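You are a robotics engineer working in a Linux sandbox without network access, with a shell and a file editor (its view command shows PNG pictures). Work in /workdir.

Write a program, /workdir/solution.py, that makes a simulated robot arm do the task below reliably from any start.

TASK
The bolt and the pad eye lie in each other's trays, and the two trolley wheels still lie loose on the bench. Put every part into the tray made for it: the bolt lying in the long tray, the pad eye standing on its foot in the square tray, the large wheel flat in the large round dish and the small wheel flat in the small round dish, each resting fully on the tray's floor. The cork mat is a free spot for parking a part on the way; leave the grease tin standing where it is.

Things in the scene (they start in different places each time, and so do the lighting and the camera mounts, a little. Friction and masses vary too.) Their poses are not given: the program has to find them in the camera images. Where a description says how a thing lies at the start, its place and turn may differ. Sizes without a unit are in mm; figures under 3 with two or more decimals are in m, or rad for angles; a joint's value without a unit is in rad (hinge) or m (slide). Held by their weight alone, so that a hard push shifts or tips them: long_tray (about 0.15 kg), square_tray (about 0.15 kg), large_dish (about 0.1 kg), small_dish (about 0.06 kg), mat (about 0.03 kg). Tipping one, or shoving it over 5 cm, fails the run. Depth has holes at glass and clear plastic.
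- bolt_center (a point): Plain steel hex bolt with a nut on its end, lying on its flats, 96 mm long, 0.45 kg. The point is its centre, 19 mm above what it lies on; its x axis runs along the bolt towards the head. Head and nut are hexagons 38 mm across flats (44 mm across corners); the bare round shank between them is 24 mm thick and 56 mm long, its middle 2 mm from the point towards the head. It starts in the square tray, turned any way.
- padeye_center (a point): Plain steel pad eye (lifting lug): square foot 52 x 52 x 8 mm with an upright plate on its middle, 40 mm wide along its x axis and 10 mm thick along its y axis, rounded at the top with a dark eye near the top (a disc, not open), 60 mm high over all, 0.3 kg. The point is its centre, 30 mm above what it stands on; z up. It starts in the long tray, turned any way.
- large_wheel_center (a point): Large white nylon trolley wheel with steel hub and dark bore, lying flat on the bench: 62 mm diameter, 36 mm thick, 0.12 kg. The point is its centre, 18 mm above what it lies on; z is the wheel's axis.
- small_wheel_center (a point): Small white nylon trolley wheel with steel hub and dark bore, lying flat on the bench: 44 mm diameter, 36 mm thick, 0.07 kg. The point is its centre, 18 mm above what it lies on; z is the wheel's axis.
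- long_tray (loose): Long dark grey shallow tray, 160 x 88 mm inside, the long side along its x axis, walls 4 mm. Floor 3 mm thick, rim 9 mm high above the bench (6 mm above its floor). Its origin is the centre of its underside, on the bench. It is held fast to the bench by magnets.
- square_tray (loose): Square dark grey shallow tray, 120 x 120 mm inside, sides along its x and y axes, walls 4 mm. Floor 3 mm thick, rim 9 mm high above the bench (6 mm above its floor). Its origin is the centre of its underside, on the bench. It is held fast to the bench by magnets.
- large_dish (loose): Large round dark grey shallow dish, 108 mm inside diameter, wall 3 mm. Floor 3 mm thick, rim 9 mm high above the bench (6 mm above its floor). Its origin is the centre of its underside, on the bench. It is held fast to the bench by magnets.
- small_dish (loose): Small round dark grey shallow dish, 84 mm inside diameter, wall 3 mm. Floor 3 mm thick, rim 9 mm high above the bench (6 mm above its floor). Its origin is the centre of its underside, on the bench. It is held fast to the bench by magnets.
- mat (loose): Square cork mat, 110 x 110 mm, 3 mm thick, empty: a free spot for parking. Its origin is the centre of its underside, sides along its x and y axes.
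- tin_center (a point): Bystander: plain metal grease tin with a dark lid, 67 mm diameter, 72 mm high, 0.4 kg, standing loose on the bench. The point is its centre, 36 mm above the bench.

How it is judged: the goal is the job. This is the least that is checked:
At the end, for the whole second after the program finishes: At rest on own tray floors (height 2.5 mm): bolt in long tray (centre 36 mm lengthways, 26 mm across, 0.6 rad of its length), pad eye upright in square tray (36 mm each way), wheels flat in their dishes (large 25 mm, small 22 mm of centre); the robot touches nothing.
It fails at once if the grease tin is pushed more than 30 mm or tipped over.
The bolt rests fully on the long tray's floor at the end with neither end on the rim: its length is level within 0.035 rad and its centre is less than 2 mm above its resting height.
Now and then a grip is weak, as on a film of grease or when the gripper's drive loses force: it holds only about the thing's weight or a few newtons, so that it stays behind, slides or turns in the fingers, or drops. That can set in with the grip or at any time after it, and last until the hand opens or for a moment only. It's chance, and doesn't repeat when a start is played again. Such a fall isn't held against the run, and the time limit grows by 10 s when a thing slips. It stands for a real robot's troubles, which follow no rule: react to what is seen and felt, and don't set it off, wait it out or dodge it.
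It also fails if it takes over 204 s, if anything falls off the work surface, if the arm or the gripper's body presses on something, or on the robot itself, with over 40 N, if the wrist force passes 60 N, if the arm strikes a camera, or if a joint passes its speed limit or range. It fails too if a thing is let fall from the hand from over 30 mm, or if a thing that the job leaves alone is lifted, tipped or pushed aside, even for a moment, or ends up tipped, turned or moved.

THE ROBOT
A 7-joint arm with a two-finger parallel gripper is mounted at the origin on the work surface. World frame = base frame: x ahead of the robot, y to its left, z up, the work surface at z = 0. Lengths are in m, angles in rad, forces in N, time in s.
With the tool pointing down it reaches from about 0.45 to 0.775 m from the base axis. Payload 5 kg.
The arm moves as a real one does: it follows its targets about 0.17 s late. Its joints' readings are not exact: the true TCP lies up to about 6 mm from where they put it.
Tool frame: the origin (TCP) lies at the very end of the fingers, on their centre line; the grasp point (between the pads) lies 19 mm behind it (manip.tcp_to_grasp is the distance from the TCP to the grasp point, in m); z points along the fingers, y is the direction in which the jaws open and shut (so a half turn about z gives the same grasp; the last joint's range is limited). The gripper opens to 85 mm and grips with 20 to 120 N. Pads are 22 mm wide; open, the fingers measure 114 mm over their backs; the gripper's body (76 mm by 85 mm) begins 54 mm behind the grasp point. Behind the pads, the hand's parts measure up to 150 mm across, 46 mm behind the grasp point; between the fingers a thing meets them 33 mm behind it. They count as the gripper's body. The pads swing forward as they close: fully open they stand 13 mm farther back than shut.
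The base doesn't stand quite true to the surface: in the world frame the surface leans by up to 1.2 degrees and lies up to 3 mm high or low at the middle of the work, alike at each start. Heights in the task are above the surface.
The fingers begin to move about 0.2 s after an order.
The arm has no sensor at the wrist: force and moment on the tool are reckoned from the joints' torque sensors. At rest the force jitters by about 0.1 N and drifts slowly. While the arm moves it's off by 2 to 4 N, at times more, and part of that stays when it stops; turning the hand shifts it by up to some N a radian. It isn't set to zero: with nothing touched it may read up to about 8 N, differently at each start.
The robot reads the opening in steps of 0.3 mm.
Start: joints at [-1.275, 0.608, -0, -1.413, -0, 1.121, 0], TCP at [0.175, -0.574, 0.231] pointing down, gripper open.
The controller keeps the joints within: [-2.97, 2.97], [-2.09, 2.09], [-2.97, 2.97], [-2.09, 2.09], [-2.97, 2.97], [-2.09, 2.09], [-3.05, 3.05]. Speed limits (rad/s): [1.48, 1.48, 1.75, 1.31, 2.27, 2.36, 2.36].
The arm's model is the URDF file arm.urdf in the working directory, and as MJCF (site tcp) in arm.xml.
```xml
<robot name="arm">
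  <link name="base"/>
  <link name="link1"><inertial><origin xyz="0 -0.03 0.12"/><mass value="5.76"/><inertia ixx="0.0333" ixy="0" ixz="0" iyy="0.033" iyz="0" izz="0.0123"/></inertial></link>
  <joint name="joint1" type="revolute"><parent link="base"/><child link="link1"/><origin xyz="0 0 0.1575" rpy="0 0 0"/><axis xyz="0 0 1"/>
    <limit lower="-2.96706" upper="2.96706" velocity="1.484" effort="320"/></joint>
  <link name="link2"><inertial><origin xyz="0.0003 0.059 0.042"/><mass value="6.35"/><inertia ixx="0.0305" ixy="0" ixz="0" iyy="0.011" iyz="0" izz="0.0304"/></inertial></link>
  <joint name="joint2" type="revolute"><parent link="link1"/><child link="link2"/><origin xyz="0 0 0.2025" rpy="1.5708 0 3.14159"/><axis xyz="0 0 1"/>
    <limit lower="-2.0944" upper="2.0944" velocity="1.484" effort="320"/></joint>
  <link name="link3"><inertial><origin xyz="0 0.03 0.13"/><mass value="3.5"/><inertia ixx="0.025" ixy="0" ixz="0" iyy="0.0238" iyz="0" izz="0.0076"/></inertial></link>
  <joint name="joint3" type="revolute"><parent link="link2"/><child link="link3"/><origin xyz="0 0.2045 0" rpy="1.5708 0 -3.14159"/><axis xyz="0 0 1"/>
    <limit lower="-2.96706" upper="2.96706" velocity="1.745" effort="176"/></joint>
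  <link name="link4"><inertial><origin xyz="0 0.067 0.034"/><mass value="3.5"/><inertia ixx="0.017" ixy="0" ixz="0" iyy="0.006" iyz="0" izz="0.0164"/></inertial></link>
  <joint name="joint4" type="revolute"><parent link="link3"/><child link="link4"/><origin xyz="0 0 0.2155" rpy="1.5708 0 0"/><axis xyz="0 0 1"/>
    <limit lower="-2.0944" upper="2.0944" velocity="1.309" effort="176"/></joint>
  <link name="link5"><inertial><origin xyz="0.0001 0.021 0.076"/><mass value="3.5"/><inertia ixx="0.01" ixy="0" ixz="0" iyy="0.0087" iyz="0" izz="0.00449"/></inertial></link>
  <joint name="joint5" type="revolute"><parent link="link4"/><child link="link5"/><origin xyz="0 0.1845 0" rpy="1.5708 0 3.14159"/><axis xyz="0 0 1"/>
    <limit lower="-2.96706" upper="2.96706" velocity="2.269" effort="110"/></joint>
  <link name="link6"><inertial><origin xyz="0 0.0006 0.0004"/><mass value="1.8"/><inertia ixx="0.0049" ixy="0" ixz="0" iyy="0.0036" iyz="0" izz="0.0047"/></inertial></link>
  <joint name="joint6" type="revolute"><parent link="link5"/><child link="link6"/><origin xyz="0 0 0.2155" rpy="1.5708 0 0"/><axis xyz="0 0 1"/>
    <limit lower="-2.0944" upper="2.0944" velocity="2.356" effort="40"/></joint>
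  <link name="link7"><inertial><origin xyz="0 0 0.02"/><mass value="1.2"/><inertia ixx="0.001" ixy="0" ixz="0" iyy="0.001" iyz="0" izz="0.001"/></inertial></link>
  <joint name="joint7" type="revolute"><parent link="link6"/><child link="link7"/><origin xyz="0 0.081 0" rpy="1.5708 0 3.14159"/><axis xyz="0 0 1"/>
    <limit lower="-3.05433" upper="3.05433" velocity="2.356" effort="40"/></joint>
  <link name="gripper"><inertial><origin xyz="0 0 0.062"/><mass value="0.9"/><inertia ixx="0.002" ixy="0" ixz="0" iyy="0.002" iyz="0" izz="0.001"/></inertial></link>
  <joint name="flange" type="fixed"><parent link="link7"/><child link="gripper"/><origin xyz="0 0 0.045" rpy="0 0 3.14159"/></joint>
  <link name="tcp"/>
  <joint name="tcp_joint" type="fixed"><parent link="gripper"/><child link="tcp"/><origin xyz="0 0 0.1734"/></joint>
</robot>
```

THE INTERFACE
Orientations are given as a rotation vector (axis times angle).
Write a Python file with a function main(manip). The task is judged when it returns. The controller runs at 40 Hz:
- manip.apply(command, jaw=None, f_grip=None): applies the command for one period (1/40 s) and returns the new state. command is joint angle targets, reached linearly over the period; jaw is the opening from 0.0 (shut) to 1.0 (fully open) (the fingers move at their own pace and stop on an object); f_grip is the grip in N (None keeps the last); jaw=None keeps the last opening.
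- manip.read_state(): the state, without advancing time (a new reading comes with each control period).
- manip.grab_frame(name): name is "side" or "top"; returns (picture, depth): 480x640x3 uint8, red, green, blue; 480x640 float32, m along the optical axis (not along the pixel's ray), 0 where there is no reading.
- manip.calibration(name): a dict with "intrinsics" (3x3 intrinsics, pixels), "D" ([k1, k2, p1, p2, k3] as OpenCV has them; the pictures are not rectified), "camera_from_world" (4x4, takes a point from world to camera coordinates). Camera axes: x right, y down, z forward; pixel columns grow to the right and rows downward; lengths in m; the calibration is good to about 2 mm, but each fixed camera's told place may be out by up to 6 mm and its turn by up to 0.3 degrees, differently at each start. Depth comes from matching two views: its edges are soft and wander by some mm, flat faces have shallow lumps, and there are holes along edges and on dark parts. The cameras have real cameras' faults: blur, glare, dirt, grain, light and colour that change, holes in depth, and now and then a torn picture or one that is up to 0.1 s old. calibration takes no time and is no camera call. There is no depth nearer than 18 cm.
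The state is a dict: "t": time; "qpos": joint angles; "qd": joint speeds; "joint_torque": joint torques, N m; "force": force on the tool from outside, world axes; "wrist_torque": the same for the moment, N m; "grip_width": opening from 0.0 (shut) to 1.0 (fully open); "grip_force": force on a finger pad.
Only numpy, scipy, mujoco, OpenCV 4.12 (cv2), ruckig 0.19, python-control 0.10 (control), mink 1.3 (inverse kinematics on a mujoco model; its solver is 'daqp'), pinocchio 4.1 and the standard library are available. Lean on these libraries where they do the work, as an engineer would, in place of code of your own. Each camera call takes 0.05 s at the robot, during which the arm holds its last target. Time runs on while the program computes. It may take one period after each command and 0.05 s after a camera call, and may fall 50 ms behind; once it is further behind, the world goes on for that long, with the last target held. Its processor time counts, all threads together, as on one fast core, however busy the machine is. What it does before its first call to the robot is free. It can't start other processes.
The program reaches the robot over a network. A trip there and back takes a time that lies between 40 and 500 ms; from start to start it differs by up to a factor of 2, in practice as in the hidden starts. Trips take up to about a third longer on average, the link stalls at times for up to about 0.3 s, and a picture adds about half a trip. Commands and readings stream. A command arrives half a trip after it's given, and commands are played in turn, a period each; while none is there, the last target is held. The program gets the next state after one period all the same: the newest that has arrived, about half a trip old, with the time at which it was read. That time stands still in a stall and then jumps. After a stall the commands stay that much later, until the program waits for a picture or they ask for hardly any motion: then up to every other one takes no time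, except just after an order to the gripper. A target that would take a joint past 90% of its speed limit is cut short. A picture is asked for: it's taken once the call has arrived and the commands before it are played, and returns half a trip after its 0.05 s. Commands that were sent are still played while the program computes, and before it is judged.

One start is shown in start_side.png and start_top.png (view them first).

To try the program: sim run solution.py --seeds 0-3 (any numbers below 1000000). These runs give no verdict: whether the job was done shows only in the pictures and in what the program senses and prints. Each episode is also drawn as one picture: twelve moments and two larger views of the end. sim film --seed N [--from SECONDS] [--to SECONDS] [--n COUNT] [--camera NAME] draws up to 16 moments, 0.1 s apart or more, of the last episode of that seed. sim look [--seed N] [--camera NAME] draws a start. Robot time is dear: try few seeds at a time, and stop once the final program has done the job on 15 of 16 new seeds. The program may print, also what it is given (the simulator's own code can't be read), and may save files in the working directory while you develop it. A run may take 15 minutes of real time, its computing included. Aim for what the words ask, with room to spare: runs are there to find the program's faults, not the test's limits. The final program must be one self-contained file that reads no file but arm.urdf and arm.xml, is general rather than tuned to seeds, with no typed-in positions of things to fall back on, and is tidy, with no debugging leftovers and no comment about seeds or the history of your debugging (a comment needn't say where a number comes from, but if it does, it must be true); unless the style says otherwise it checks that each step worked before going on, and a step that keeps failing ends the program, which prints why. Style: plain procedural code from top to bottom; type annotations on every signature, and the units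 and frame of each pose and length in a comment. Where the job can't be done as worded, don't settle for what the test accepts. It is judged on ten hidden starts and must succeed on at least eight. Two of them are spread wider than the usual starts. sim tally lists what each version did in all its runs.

View /workdir/start_side.png

View /workdir/start_top.png

```bash
cd /workdir; ls -la; cat arm.xml; sim --help; nproc; python --version
```

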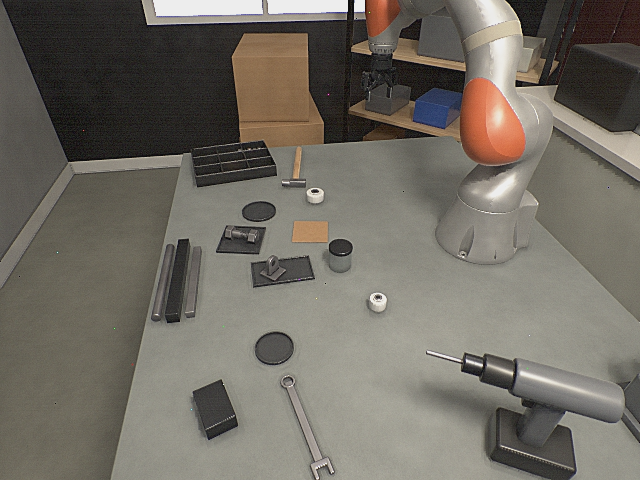

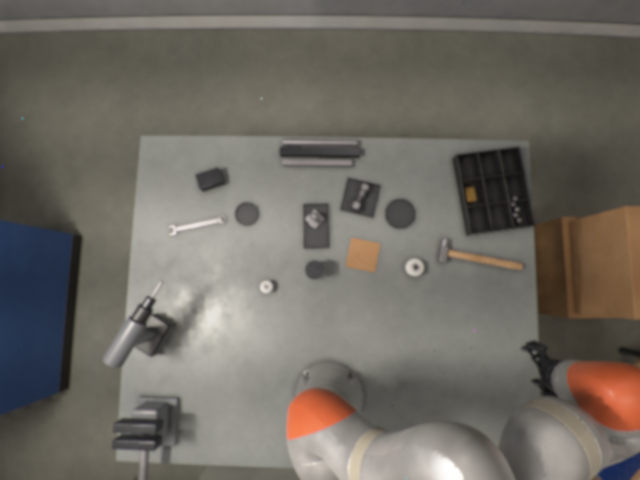

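```text
total 820
drwxr-xr-x  3 agent agent   4096 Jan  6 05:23 .
drwxr-xr-x 23 root  root    4096 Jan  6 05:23 ..
-rw-r--r--  1 agent agent   3293 Jan  1  1970 arm.urdf
-rw-r--r--  1 agent agent   2247 Jan  1  1970 arm.xml
drwxr-xr-x  2 agent agent   4096 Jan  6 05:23 pics
-rw-r--r--  1 agent agent 523646 Jan  1  1970 start_side.png
-rw-r--r--  1 agent agent 292539 Jan  1  1970 start_top.png
<mujoco model="arm">
  <compiler angle="radian" eulerseq="XYZ"/>
  <worldbody>
    <body name="link1" pos="0 0 0.1575" euler="0 0 0">
      <joint name="joint1" axis="0 0 1" range="-2.96706 2.96706" armature="6.59"/>
      <inertial pos="0 -0.03 0.12" mass="5.76" fullinertia="0.0333 0.033 0.0123 0 0 0"/>
      <body name="link2" pos="0 0 0.2025" euler="1.5708 0 3.14159">
        <joint name="joint2" axis="0 0 1" range="-2.0944 2.0944" armature="6.58"/>
        <inertial pos="0.0003 0.059 0.042" mass="6.35" fullinertia="0.0305 0.011 0.0304 0 0 0"/>
        <body name="link3" pos="0 0.2045 0" euler="1.5708 0 -3.14159">
          <joint name="joint3" axis="0 0 1" range="-2.96706 2.96706" armature="3.12"/>
          <inertial pos="0 0.03 0.13" mass="3.5" fullinertia="0.025 0.0238 0.0076 0 0 0"/>
          <body name="link4" pos="0 0 0.2155" euler="1.5708 0 0">
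            <joint name="joint4" axis="0 0 1" range="-2.0944 2.0944" armature="3.12"/>
            <inertial pos="0 0.067 0.034" mass="3.5" fullinertia="0.017 0.006 0.0164 0 0 0"/>
            <body name="link5" pos="0 0.1845 0" euler="1.5708 0 3.14159">
              <joint name="joint5" axis="0 0 1" range="-2.96706 2.96706" armature="1.76"/>
              <inertial pos="0.0001 0.021 0.076" mass="3.5" fullinertia="0.01 0.0087 0.00449 0 0 0"/>
              <body name="link6" pos="0 0 0.2155" euler="1.5708 0 0">
                <joint name="joint6" axis="0 0 1" range="-2.0944 2.0944" armature="0.512"/>
                <inertial pos="0 0.0006 0.0004" mass="1.8" fullinertia="0.0049 0.0036 0.0047 0 0 0"/>
                <body name="link7" pos="0 0.081 0" euler="1.5708 0 3.14159">
                  <joint name="joint7" axis="0 0 1" range="-3.05433 3.05433" armature="0.504"/>
                  <inertial pos="0 0 0.02" mass="1.2" fullinertia="0.001 0.001 0.001 0 0 0"/>
                  <body name="gripper" pos="0 0 0.045" euler="0 0 3.14159">
                    <inertial pos="0 0 0.062" mass="0.9" diaginertia="0.002 0.002 0.001"/>
                    <site name="tcp" pos="0 0 0.1734"/>
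                  </body>
                </body>
              </body>
            </body>
          </body>
        </body>
      </body>
    </body>
  </worldbody>
</mujoco>usage: sim [-h] {run,look,film,tally} ...

positional arguments:
  {run,look,film,tally}

options:
  -h, --help            show this help message and exit
4
Python 3.13.15
```

```bash
cd /workdir; for c in run look film tally; do sim $c --help; done; ls pics
mkdir -p data
cat > grab.py <<'E'
import numpy as np, pickle, time, os
def main(manip):
    s=manip.read_state(); print(s)
    out={'cal':{n:manip.calibration(n) for n in('side','top')},'fr':{'side':[],'top':[]}}
    for i in range(6):
        for n in('side','top'):
            out['fr'][n].append(manip.grab_frame(n))
        print(manip.read_state()['t'])
    print(out['cal'], [a for a in dir(manip) if not a.startswith('_')], manip.tcp_to_grasp)
    k=len(os.listdir('data'))
    pickle.dump(out,open(f'data/g{k}_{os.getpid()}.pkl','wb'))
E
sim run grab.py --seeds 0; ls data
```

```text
usage: sim run [-h] [--seeds SEEDS] [--film] program

positional arguments:
  program

options:
  -h, --help     show this help message and exit
  --seeds SEEDS
  --film
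usage: sim look [-h] [--seed SEED] [--camera CAMERA]

options:
  -h, --help       show this help message and exit
  --seed SEED
  --camera CAMERA
usage: sim film [-h] [--seed SEED] [--from START] [--to STOP] [--n N]
                [--camera CAMERA]

options:
  -h, --help       show this help message and exit
  --seed SEED
  --from START
  --to STOP
  --n N
  --camera CAMERA
usage: sim tally [-h] [program]

positional arguments:
  program

options:
  -h, --help  show this help message and exit
seed 0: ran (5.83 s)
  peaks (forces smoothed over 0.04 s; joint_speed as a share of its limit): {'wrist_N': 0.03, 'joint_speed': 0.0}
  printed:
    {'t': 0.0, 'qpos': array([-1.27500453e+00,  6.07797652e-01,  8.83546438e-06, -1.41319798e+00,
           -8.26754145e-10,  1.12058776e+00,  8.80178233e-06]), 'qd': array([-0.0007886 , -0.00037888, -0.00096203,  0.00018836,  0.00040753,
            0.00154891,  0.00013739]), 'joint_torque': array([ -1.94364349, -61.82395494,  -2.40204582,  27.15550136,
            -1.35261167,  -0.78501226,   0.17576256]), 'force': array([ 2.92070935,  3.47736881, -5.68832052]), 'wrist_torque': array([ 0.58011829, -0.23428437,  0.15335183]), 'grip_force': 0.0, 'grip_width': 1.0018735362997657}
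    0.6417
    1.3917
    2.1
    2.875
    3.6583
    4.3917
    {'side': {'intrinsics': array([[410.05333333,   0.        , 319.5       ],
           [  0.        , 410.05333333, 239.5       ],
           [  0.        ,   0.        ,   1.        ]]), 'D': array([0., 0., 0., 0., 0.]), 'camera_from_world': array([[-0.98809815,  0.15138494,  0.02728827,  0.50180407],
           [ 0.0707105 ,  0.60455162, -0.79342131,  0.01102852],
           [-0.1366092 , -0.78204856, -0.60806084,  1.2393917 ],
           [ 0.        ,  0.        ,  0.        ,  1.        ]])}, 'top': {'intrinsics': array([[335.14285714,   0.        , 330.92857143],
           [  0.        , 335.14285714, 247.21428571],
           [  0.        ,   0.        ,   1.        ]]), 'D': array([-0.0305,  0.    ,  0.    ,  0.    ,  0.    ]), 'camera_from_world': array([[-7.32665639e-03, -9.99973061e-01, -4.43891306e-04,
            -4.46363582e-03],
           [-9.93785271e-01,  7.33062479e-03, -1.11072487e-01,
             5.09984944e-01],
           [ 1.11072749e-01, -3.72657308e-04, -9.93812208e-01,
             1.14034735e+00],
           [ 0.00000000e+00,  0.00000000e+00,  0.00000000e+00,
             1.00000000e+00]])}} ['Unreachable', 'apply', 'calibration', 'grab_frame', 'read_state', 'tcp_to_grasp'] 0.0187
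1 run
g0_932.pkl
```

```bash
cd /workdir; sim run grab.py --seeds 1-7 | grep -E "seed|^    [0-9]" | tr '\n' ' '; ls -tr data
cat > v.py <<'E'
import pickle,sys,numpy as np,cv2,glob
f=sorted(glob.glob('data/g*'))
def cloud(d,c):
    K=c['intrinsics'];T=np.linalg.inv(c['camera_from_world'])
    u,v=np.meshgrid(np.arange(640.),np.arange(480.))
    n=cv2.undistortPoints(np.stack([u,v],-1).reshape(-1,1,2),K,c['D']).reshape(480,640,2)
    P=np.dstack([n*d[...,None],d]);return P@T[:3,:3].T+T[:3,3]
o=pickle.load(open(f[0],'rb'))
rows=[]
for n,(x0,y0,x1,y1) in(('side',(180,170,420,380)),('top',(210,130,450,340))):
    ds=np.array([d for _,d in o['fr'][n]]);ds[ds==0]=np.nan
    print(np.nanmedian(np.nanstd(ds,0)[y0:y1,x0:x1]), np.linalg.inv(o['cal'][n]['camera_from_world'])[:3,3])
    ims=[np.mean([i for i,_ in o['fr'][n]],0).astype('uint8')[...,::-1]]
    for d in(ds[0],np.nanmedian(ds,0)):
        z=cloud(d,o['cal'][n])[...,2]
        c=cv2.applyColorMap(np.clip(np.nan_to_num((z+.02)/.08*255),0,255).astype('uint8'),cv2.COLORMAP_TURBO);c[np.isnan(z)]=0
        ims.append(c)
    rows.append(np.hstack([cv2.resize(i[y0:y1,x0:x1],None,fx=2.6,fy=2.6,interpolation=cv2.INTER_CUBIC) for i in ims]))
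cv2.imwrite('v.png',np.vstack(rows))
E
python v.py 2>&1 | grep -v -i warn
```

View /workdir/v.png

```text
seed 1: ran (7.77 s)     0.8583     1.8667     2.95     4.0667     5.1917     6.3 seed 2: ran (5.83 s)     0.6583     1.425     2.175     2.9083     3.675     4.4333 seed 3: ran (5.59 s)     0.575     1.3167     2.0083     2.7333     3.45     4.1833 seed 4: ran (6.04 s)     0.7083     1.4417     2.15     2.8833     3.6917     4.6333 seed 5: ran (5.27 s)     0.7167     1.3583     1.9833     2.6417     3.25     3.8833 seed 6: ran (6.62 s)     0.7583     1.725     2.6     3.45     4.325     5.175 seed 7: ran (5.74 s)     0.6917     1.5083     2.275     2.9417     3.65     4.325 g0_932.pkl
g1_1507.pkl
g2_1510.pkl
g3_1509.pkl
g4_1506.pkl
g5_3706.pkl
g6_3709.pkl
g7_3744.pkl
  var = nanvar(a, axis=axis, dtype=dtype, out=out, ddof=ddof,
  for d in(ds[0],np.nanmedian(ds,0)):
0.0024423085 [0.66436415 0.8866316  0.74868245]
0.00263132 [ 0.38012131 -0.00777707  1.18993443]
```

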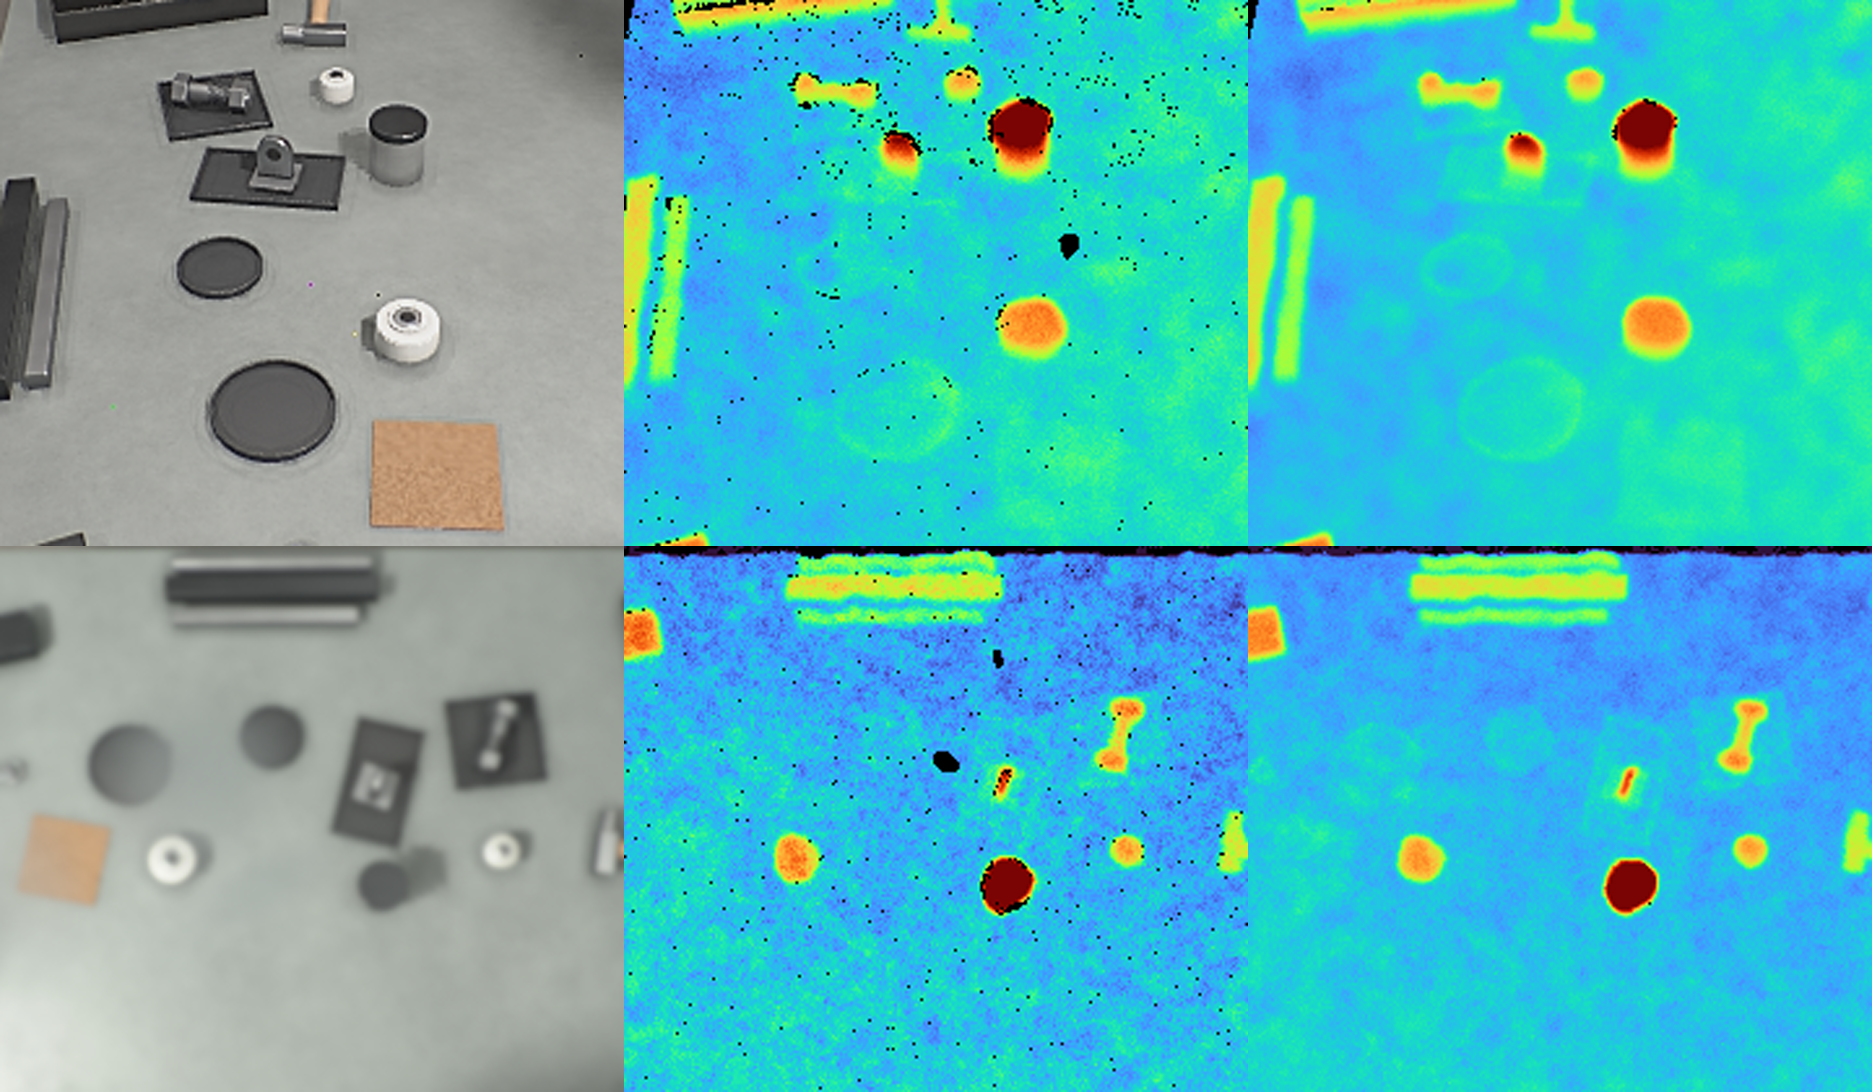

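```bash
cd /workdir; cat > v2.py <<'E'
import pickle,sys,numpy as np,cv2,glob,warnings
warnings.simplefilter('ignore')
f=sorted(glob.glob('data/g*'))
def cloud(d,c):
    K=c['intrinsics'];T=np.linalg.inv(c['camera_from_world'])
    u,v=np.meshgrid(np.arange(640.),np.arange(480.))
    n=cv2.undistortPoints(np.stack([u,v],-1).reshape(-1,1,2),K,c['D']).reshape(480,640,2)
    P=np.dstack([n*d[...,None],d]);return P@T[:3,:3].T+T[:3,3]
X,Y=np.meshgrid(np.arange(.9,.25,-.002),np.arange(.55,-.55,-.002),indexing='ij')
rows=[]
for ff in f:
    o=pickle.load(open(ff,'rb'));ims=[]
    for n in('side','top'):
        c=o['cal'][n]
        ds=np.array([d for _,d in o['fr'][n]]);ds[ds==0]=np.nan
        P=cloud(np.nanmedian(ds,0),c)
        Q=P[(P[...,0]>.3)&(P[...,0]<.8)&(abs(P[...,1])<.45)&(abs(P[...,2])<.03)]
        A=np.c_[Q[:,:2]-[.55,0],np.ones(len(Q))];k=np.ones(len(Q),bool)
        for i in range(6):
            pl=np.linalg.lstsq(A[k],Q[k,2],rcond=None)[0];r=Q[:,2]-A@pl;k=abs(r)<2.5*r[k].std()
        print(ff,n,pl.round(4),r[k].std().round(4),np.linalg.inv(c['camera_from_world'])[:3,3].round(3))
        W=np.dstack([X,Y,pl[0]*(X-.55)+pl[1]*Y+pl[2]+.005]);T=c['camera_from_world']
        uv=cv2.projectPoints(W.reshape(-1,3),cv2.Rodrigues(T[:3,:3])[0],T[:3,3],c['intrinsics'],c['D'])[0].reshape(*X.shape,2).astype('f4')
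        ims.append(cv2.remap(np.median([i for i,_ in o['fr'][n]],0).astype('uint8')[...,::-1],uv,None,cv2.INTER_CUBIC))
        if n=='top':
            z=P[...,2]-(pl[0]*(P[...,0]-.55)+pl[1]*P[...,1]+pl[2])
            cc=cv2.applyColorMap(np.clip(np.nan_to_num((z+.01)/.08*255),0,255).astype('uint8'),cv2.COLORMAP_TURBO)
            ims.append(cv2.remap(cc,uv,None,cv2.INTER_LINEAR))
    rows.append(np.hstack(ims))
cv2.imwrite('v.png',np.vstack(rows[:4]));cv2.imwrite('v2.png',np.vstack(rows[4:8]))
E
python v2.py
```

View /workdir/v.png

View /workdir/v2.png

```text
data/g0_932.pkl side [-0.0142  0.0048  0.0031] 0.0018 [0.664 0.887 0.749]
data/g0_932.pkl top [-0.0089  0.0044 -0.0001] 0.002 [ 0.38  -0.008  1.19 ]
data/g1_1507.pkl side [-0.0101 -0.0011  0.0046] 0.0019 [0.644 0.91  0.75 ]
data/g1_1507.pkl top [-0.0107  0.0001  0.0011] 0.0021 [0.387 0.003 1.217]
data/g2_1510.pkl side [-0.0127  0.0043 -0.0006] 0.0019 [0.68  0.874 0.777]
data/g2_1510.pkl top [-0.0107  0.0026 -0.0031] 0.0021 [ 0.364 -0.01   1.215]
data/g3_1509.pkl side [-0.0047  0.0043 -0.0085] 0.0018 [0.661 0.905 0.785]
data/g3_1509.pkl top [-0.0054  0.0033 -0.0011] 0.0022 [0.374 0.02  1.216]
data/g4_1506.pkl side [-0.0131  0.0015  0.0015] 0.0017 [0.664 0.901 0.763]
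data/g4_1506.pkl top [-0.0116  0.0077 -0.0012] 0.002 [0.363 0.003 1.211]
data/g5_3706.pkl side [-0.0085  0.0058  0.0015] 0.0019 [0.647 0.898 0.769]
data/g5_3706.pkl top [-0.0098  0.0026  0.0016] 0.0021 [0.373 0.015 1.202]
data/g6_3709.pkl side [-0.0042  0.0012  0.0057] 0.0019 [0.665 0.887 0.762]
data/g6_3709.pkl top [-0.0075 -0.0016  0.0047] 0.0021 [ 0.4   -0.011  1.204]
data/g7_3744.pkl side [-0.0092  0.0009 -0.0013] 0.0018 [0.646 0.882 0.769]
data/g7_3744.pkl top [-0.0057  0.0013  0.0016] 0.0021 [ 0.359 -0.007  1.195]
```

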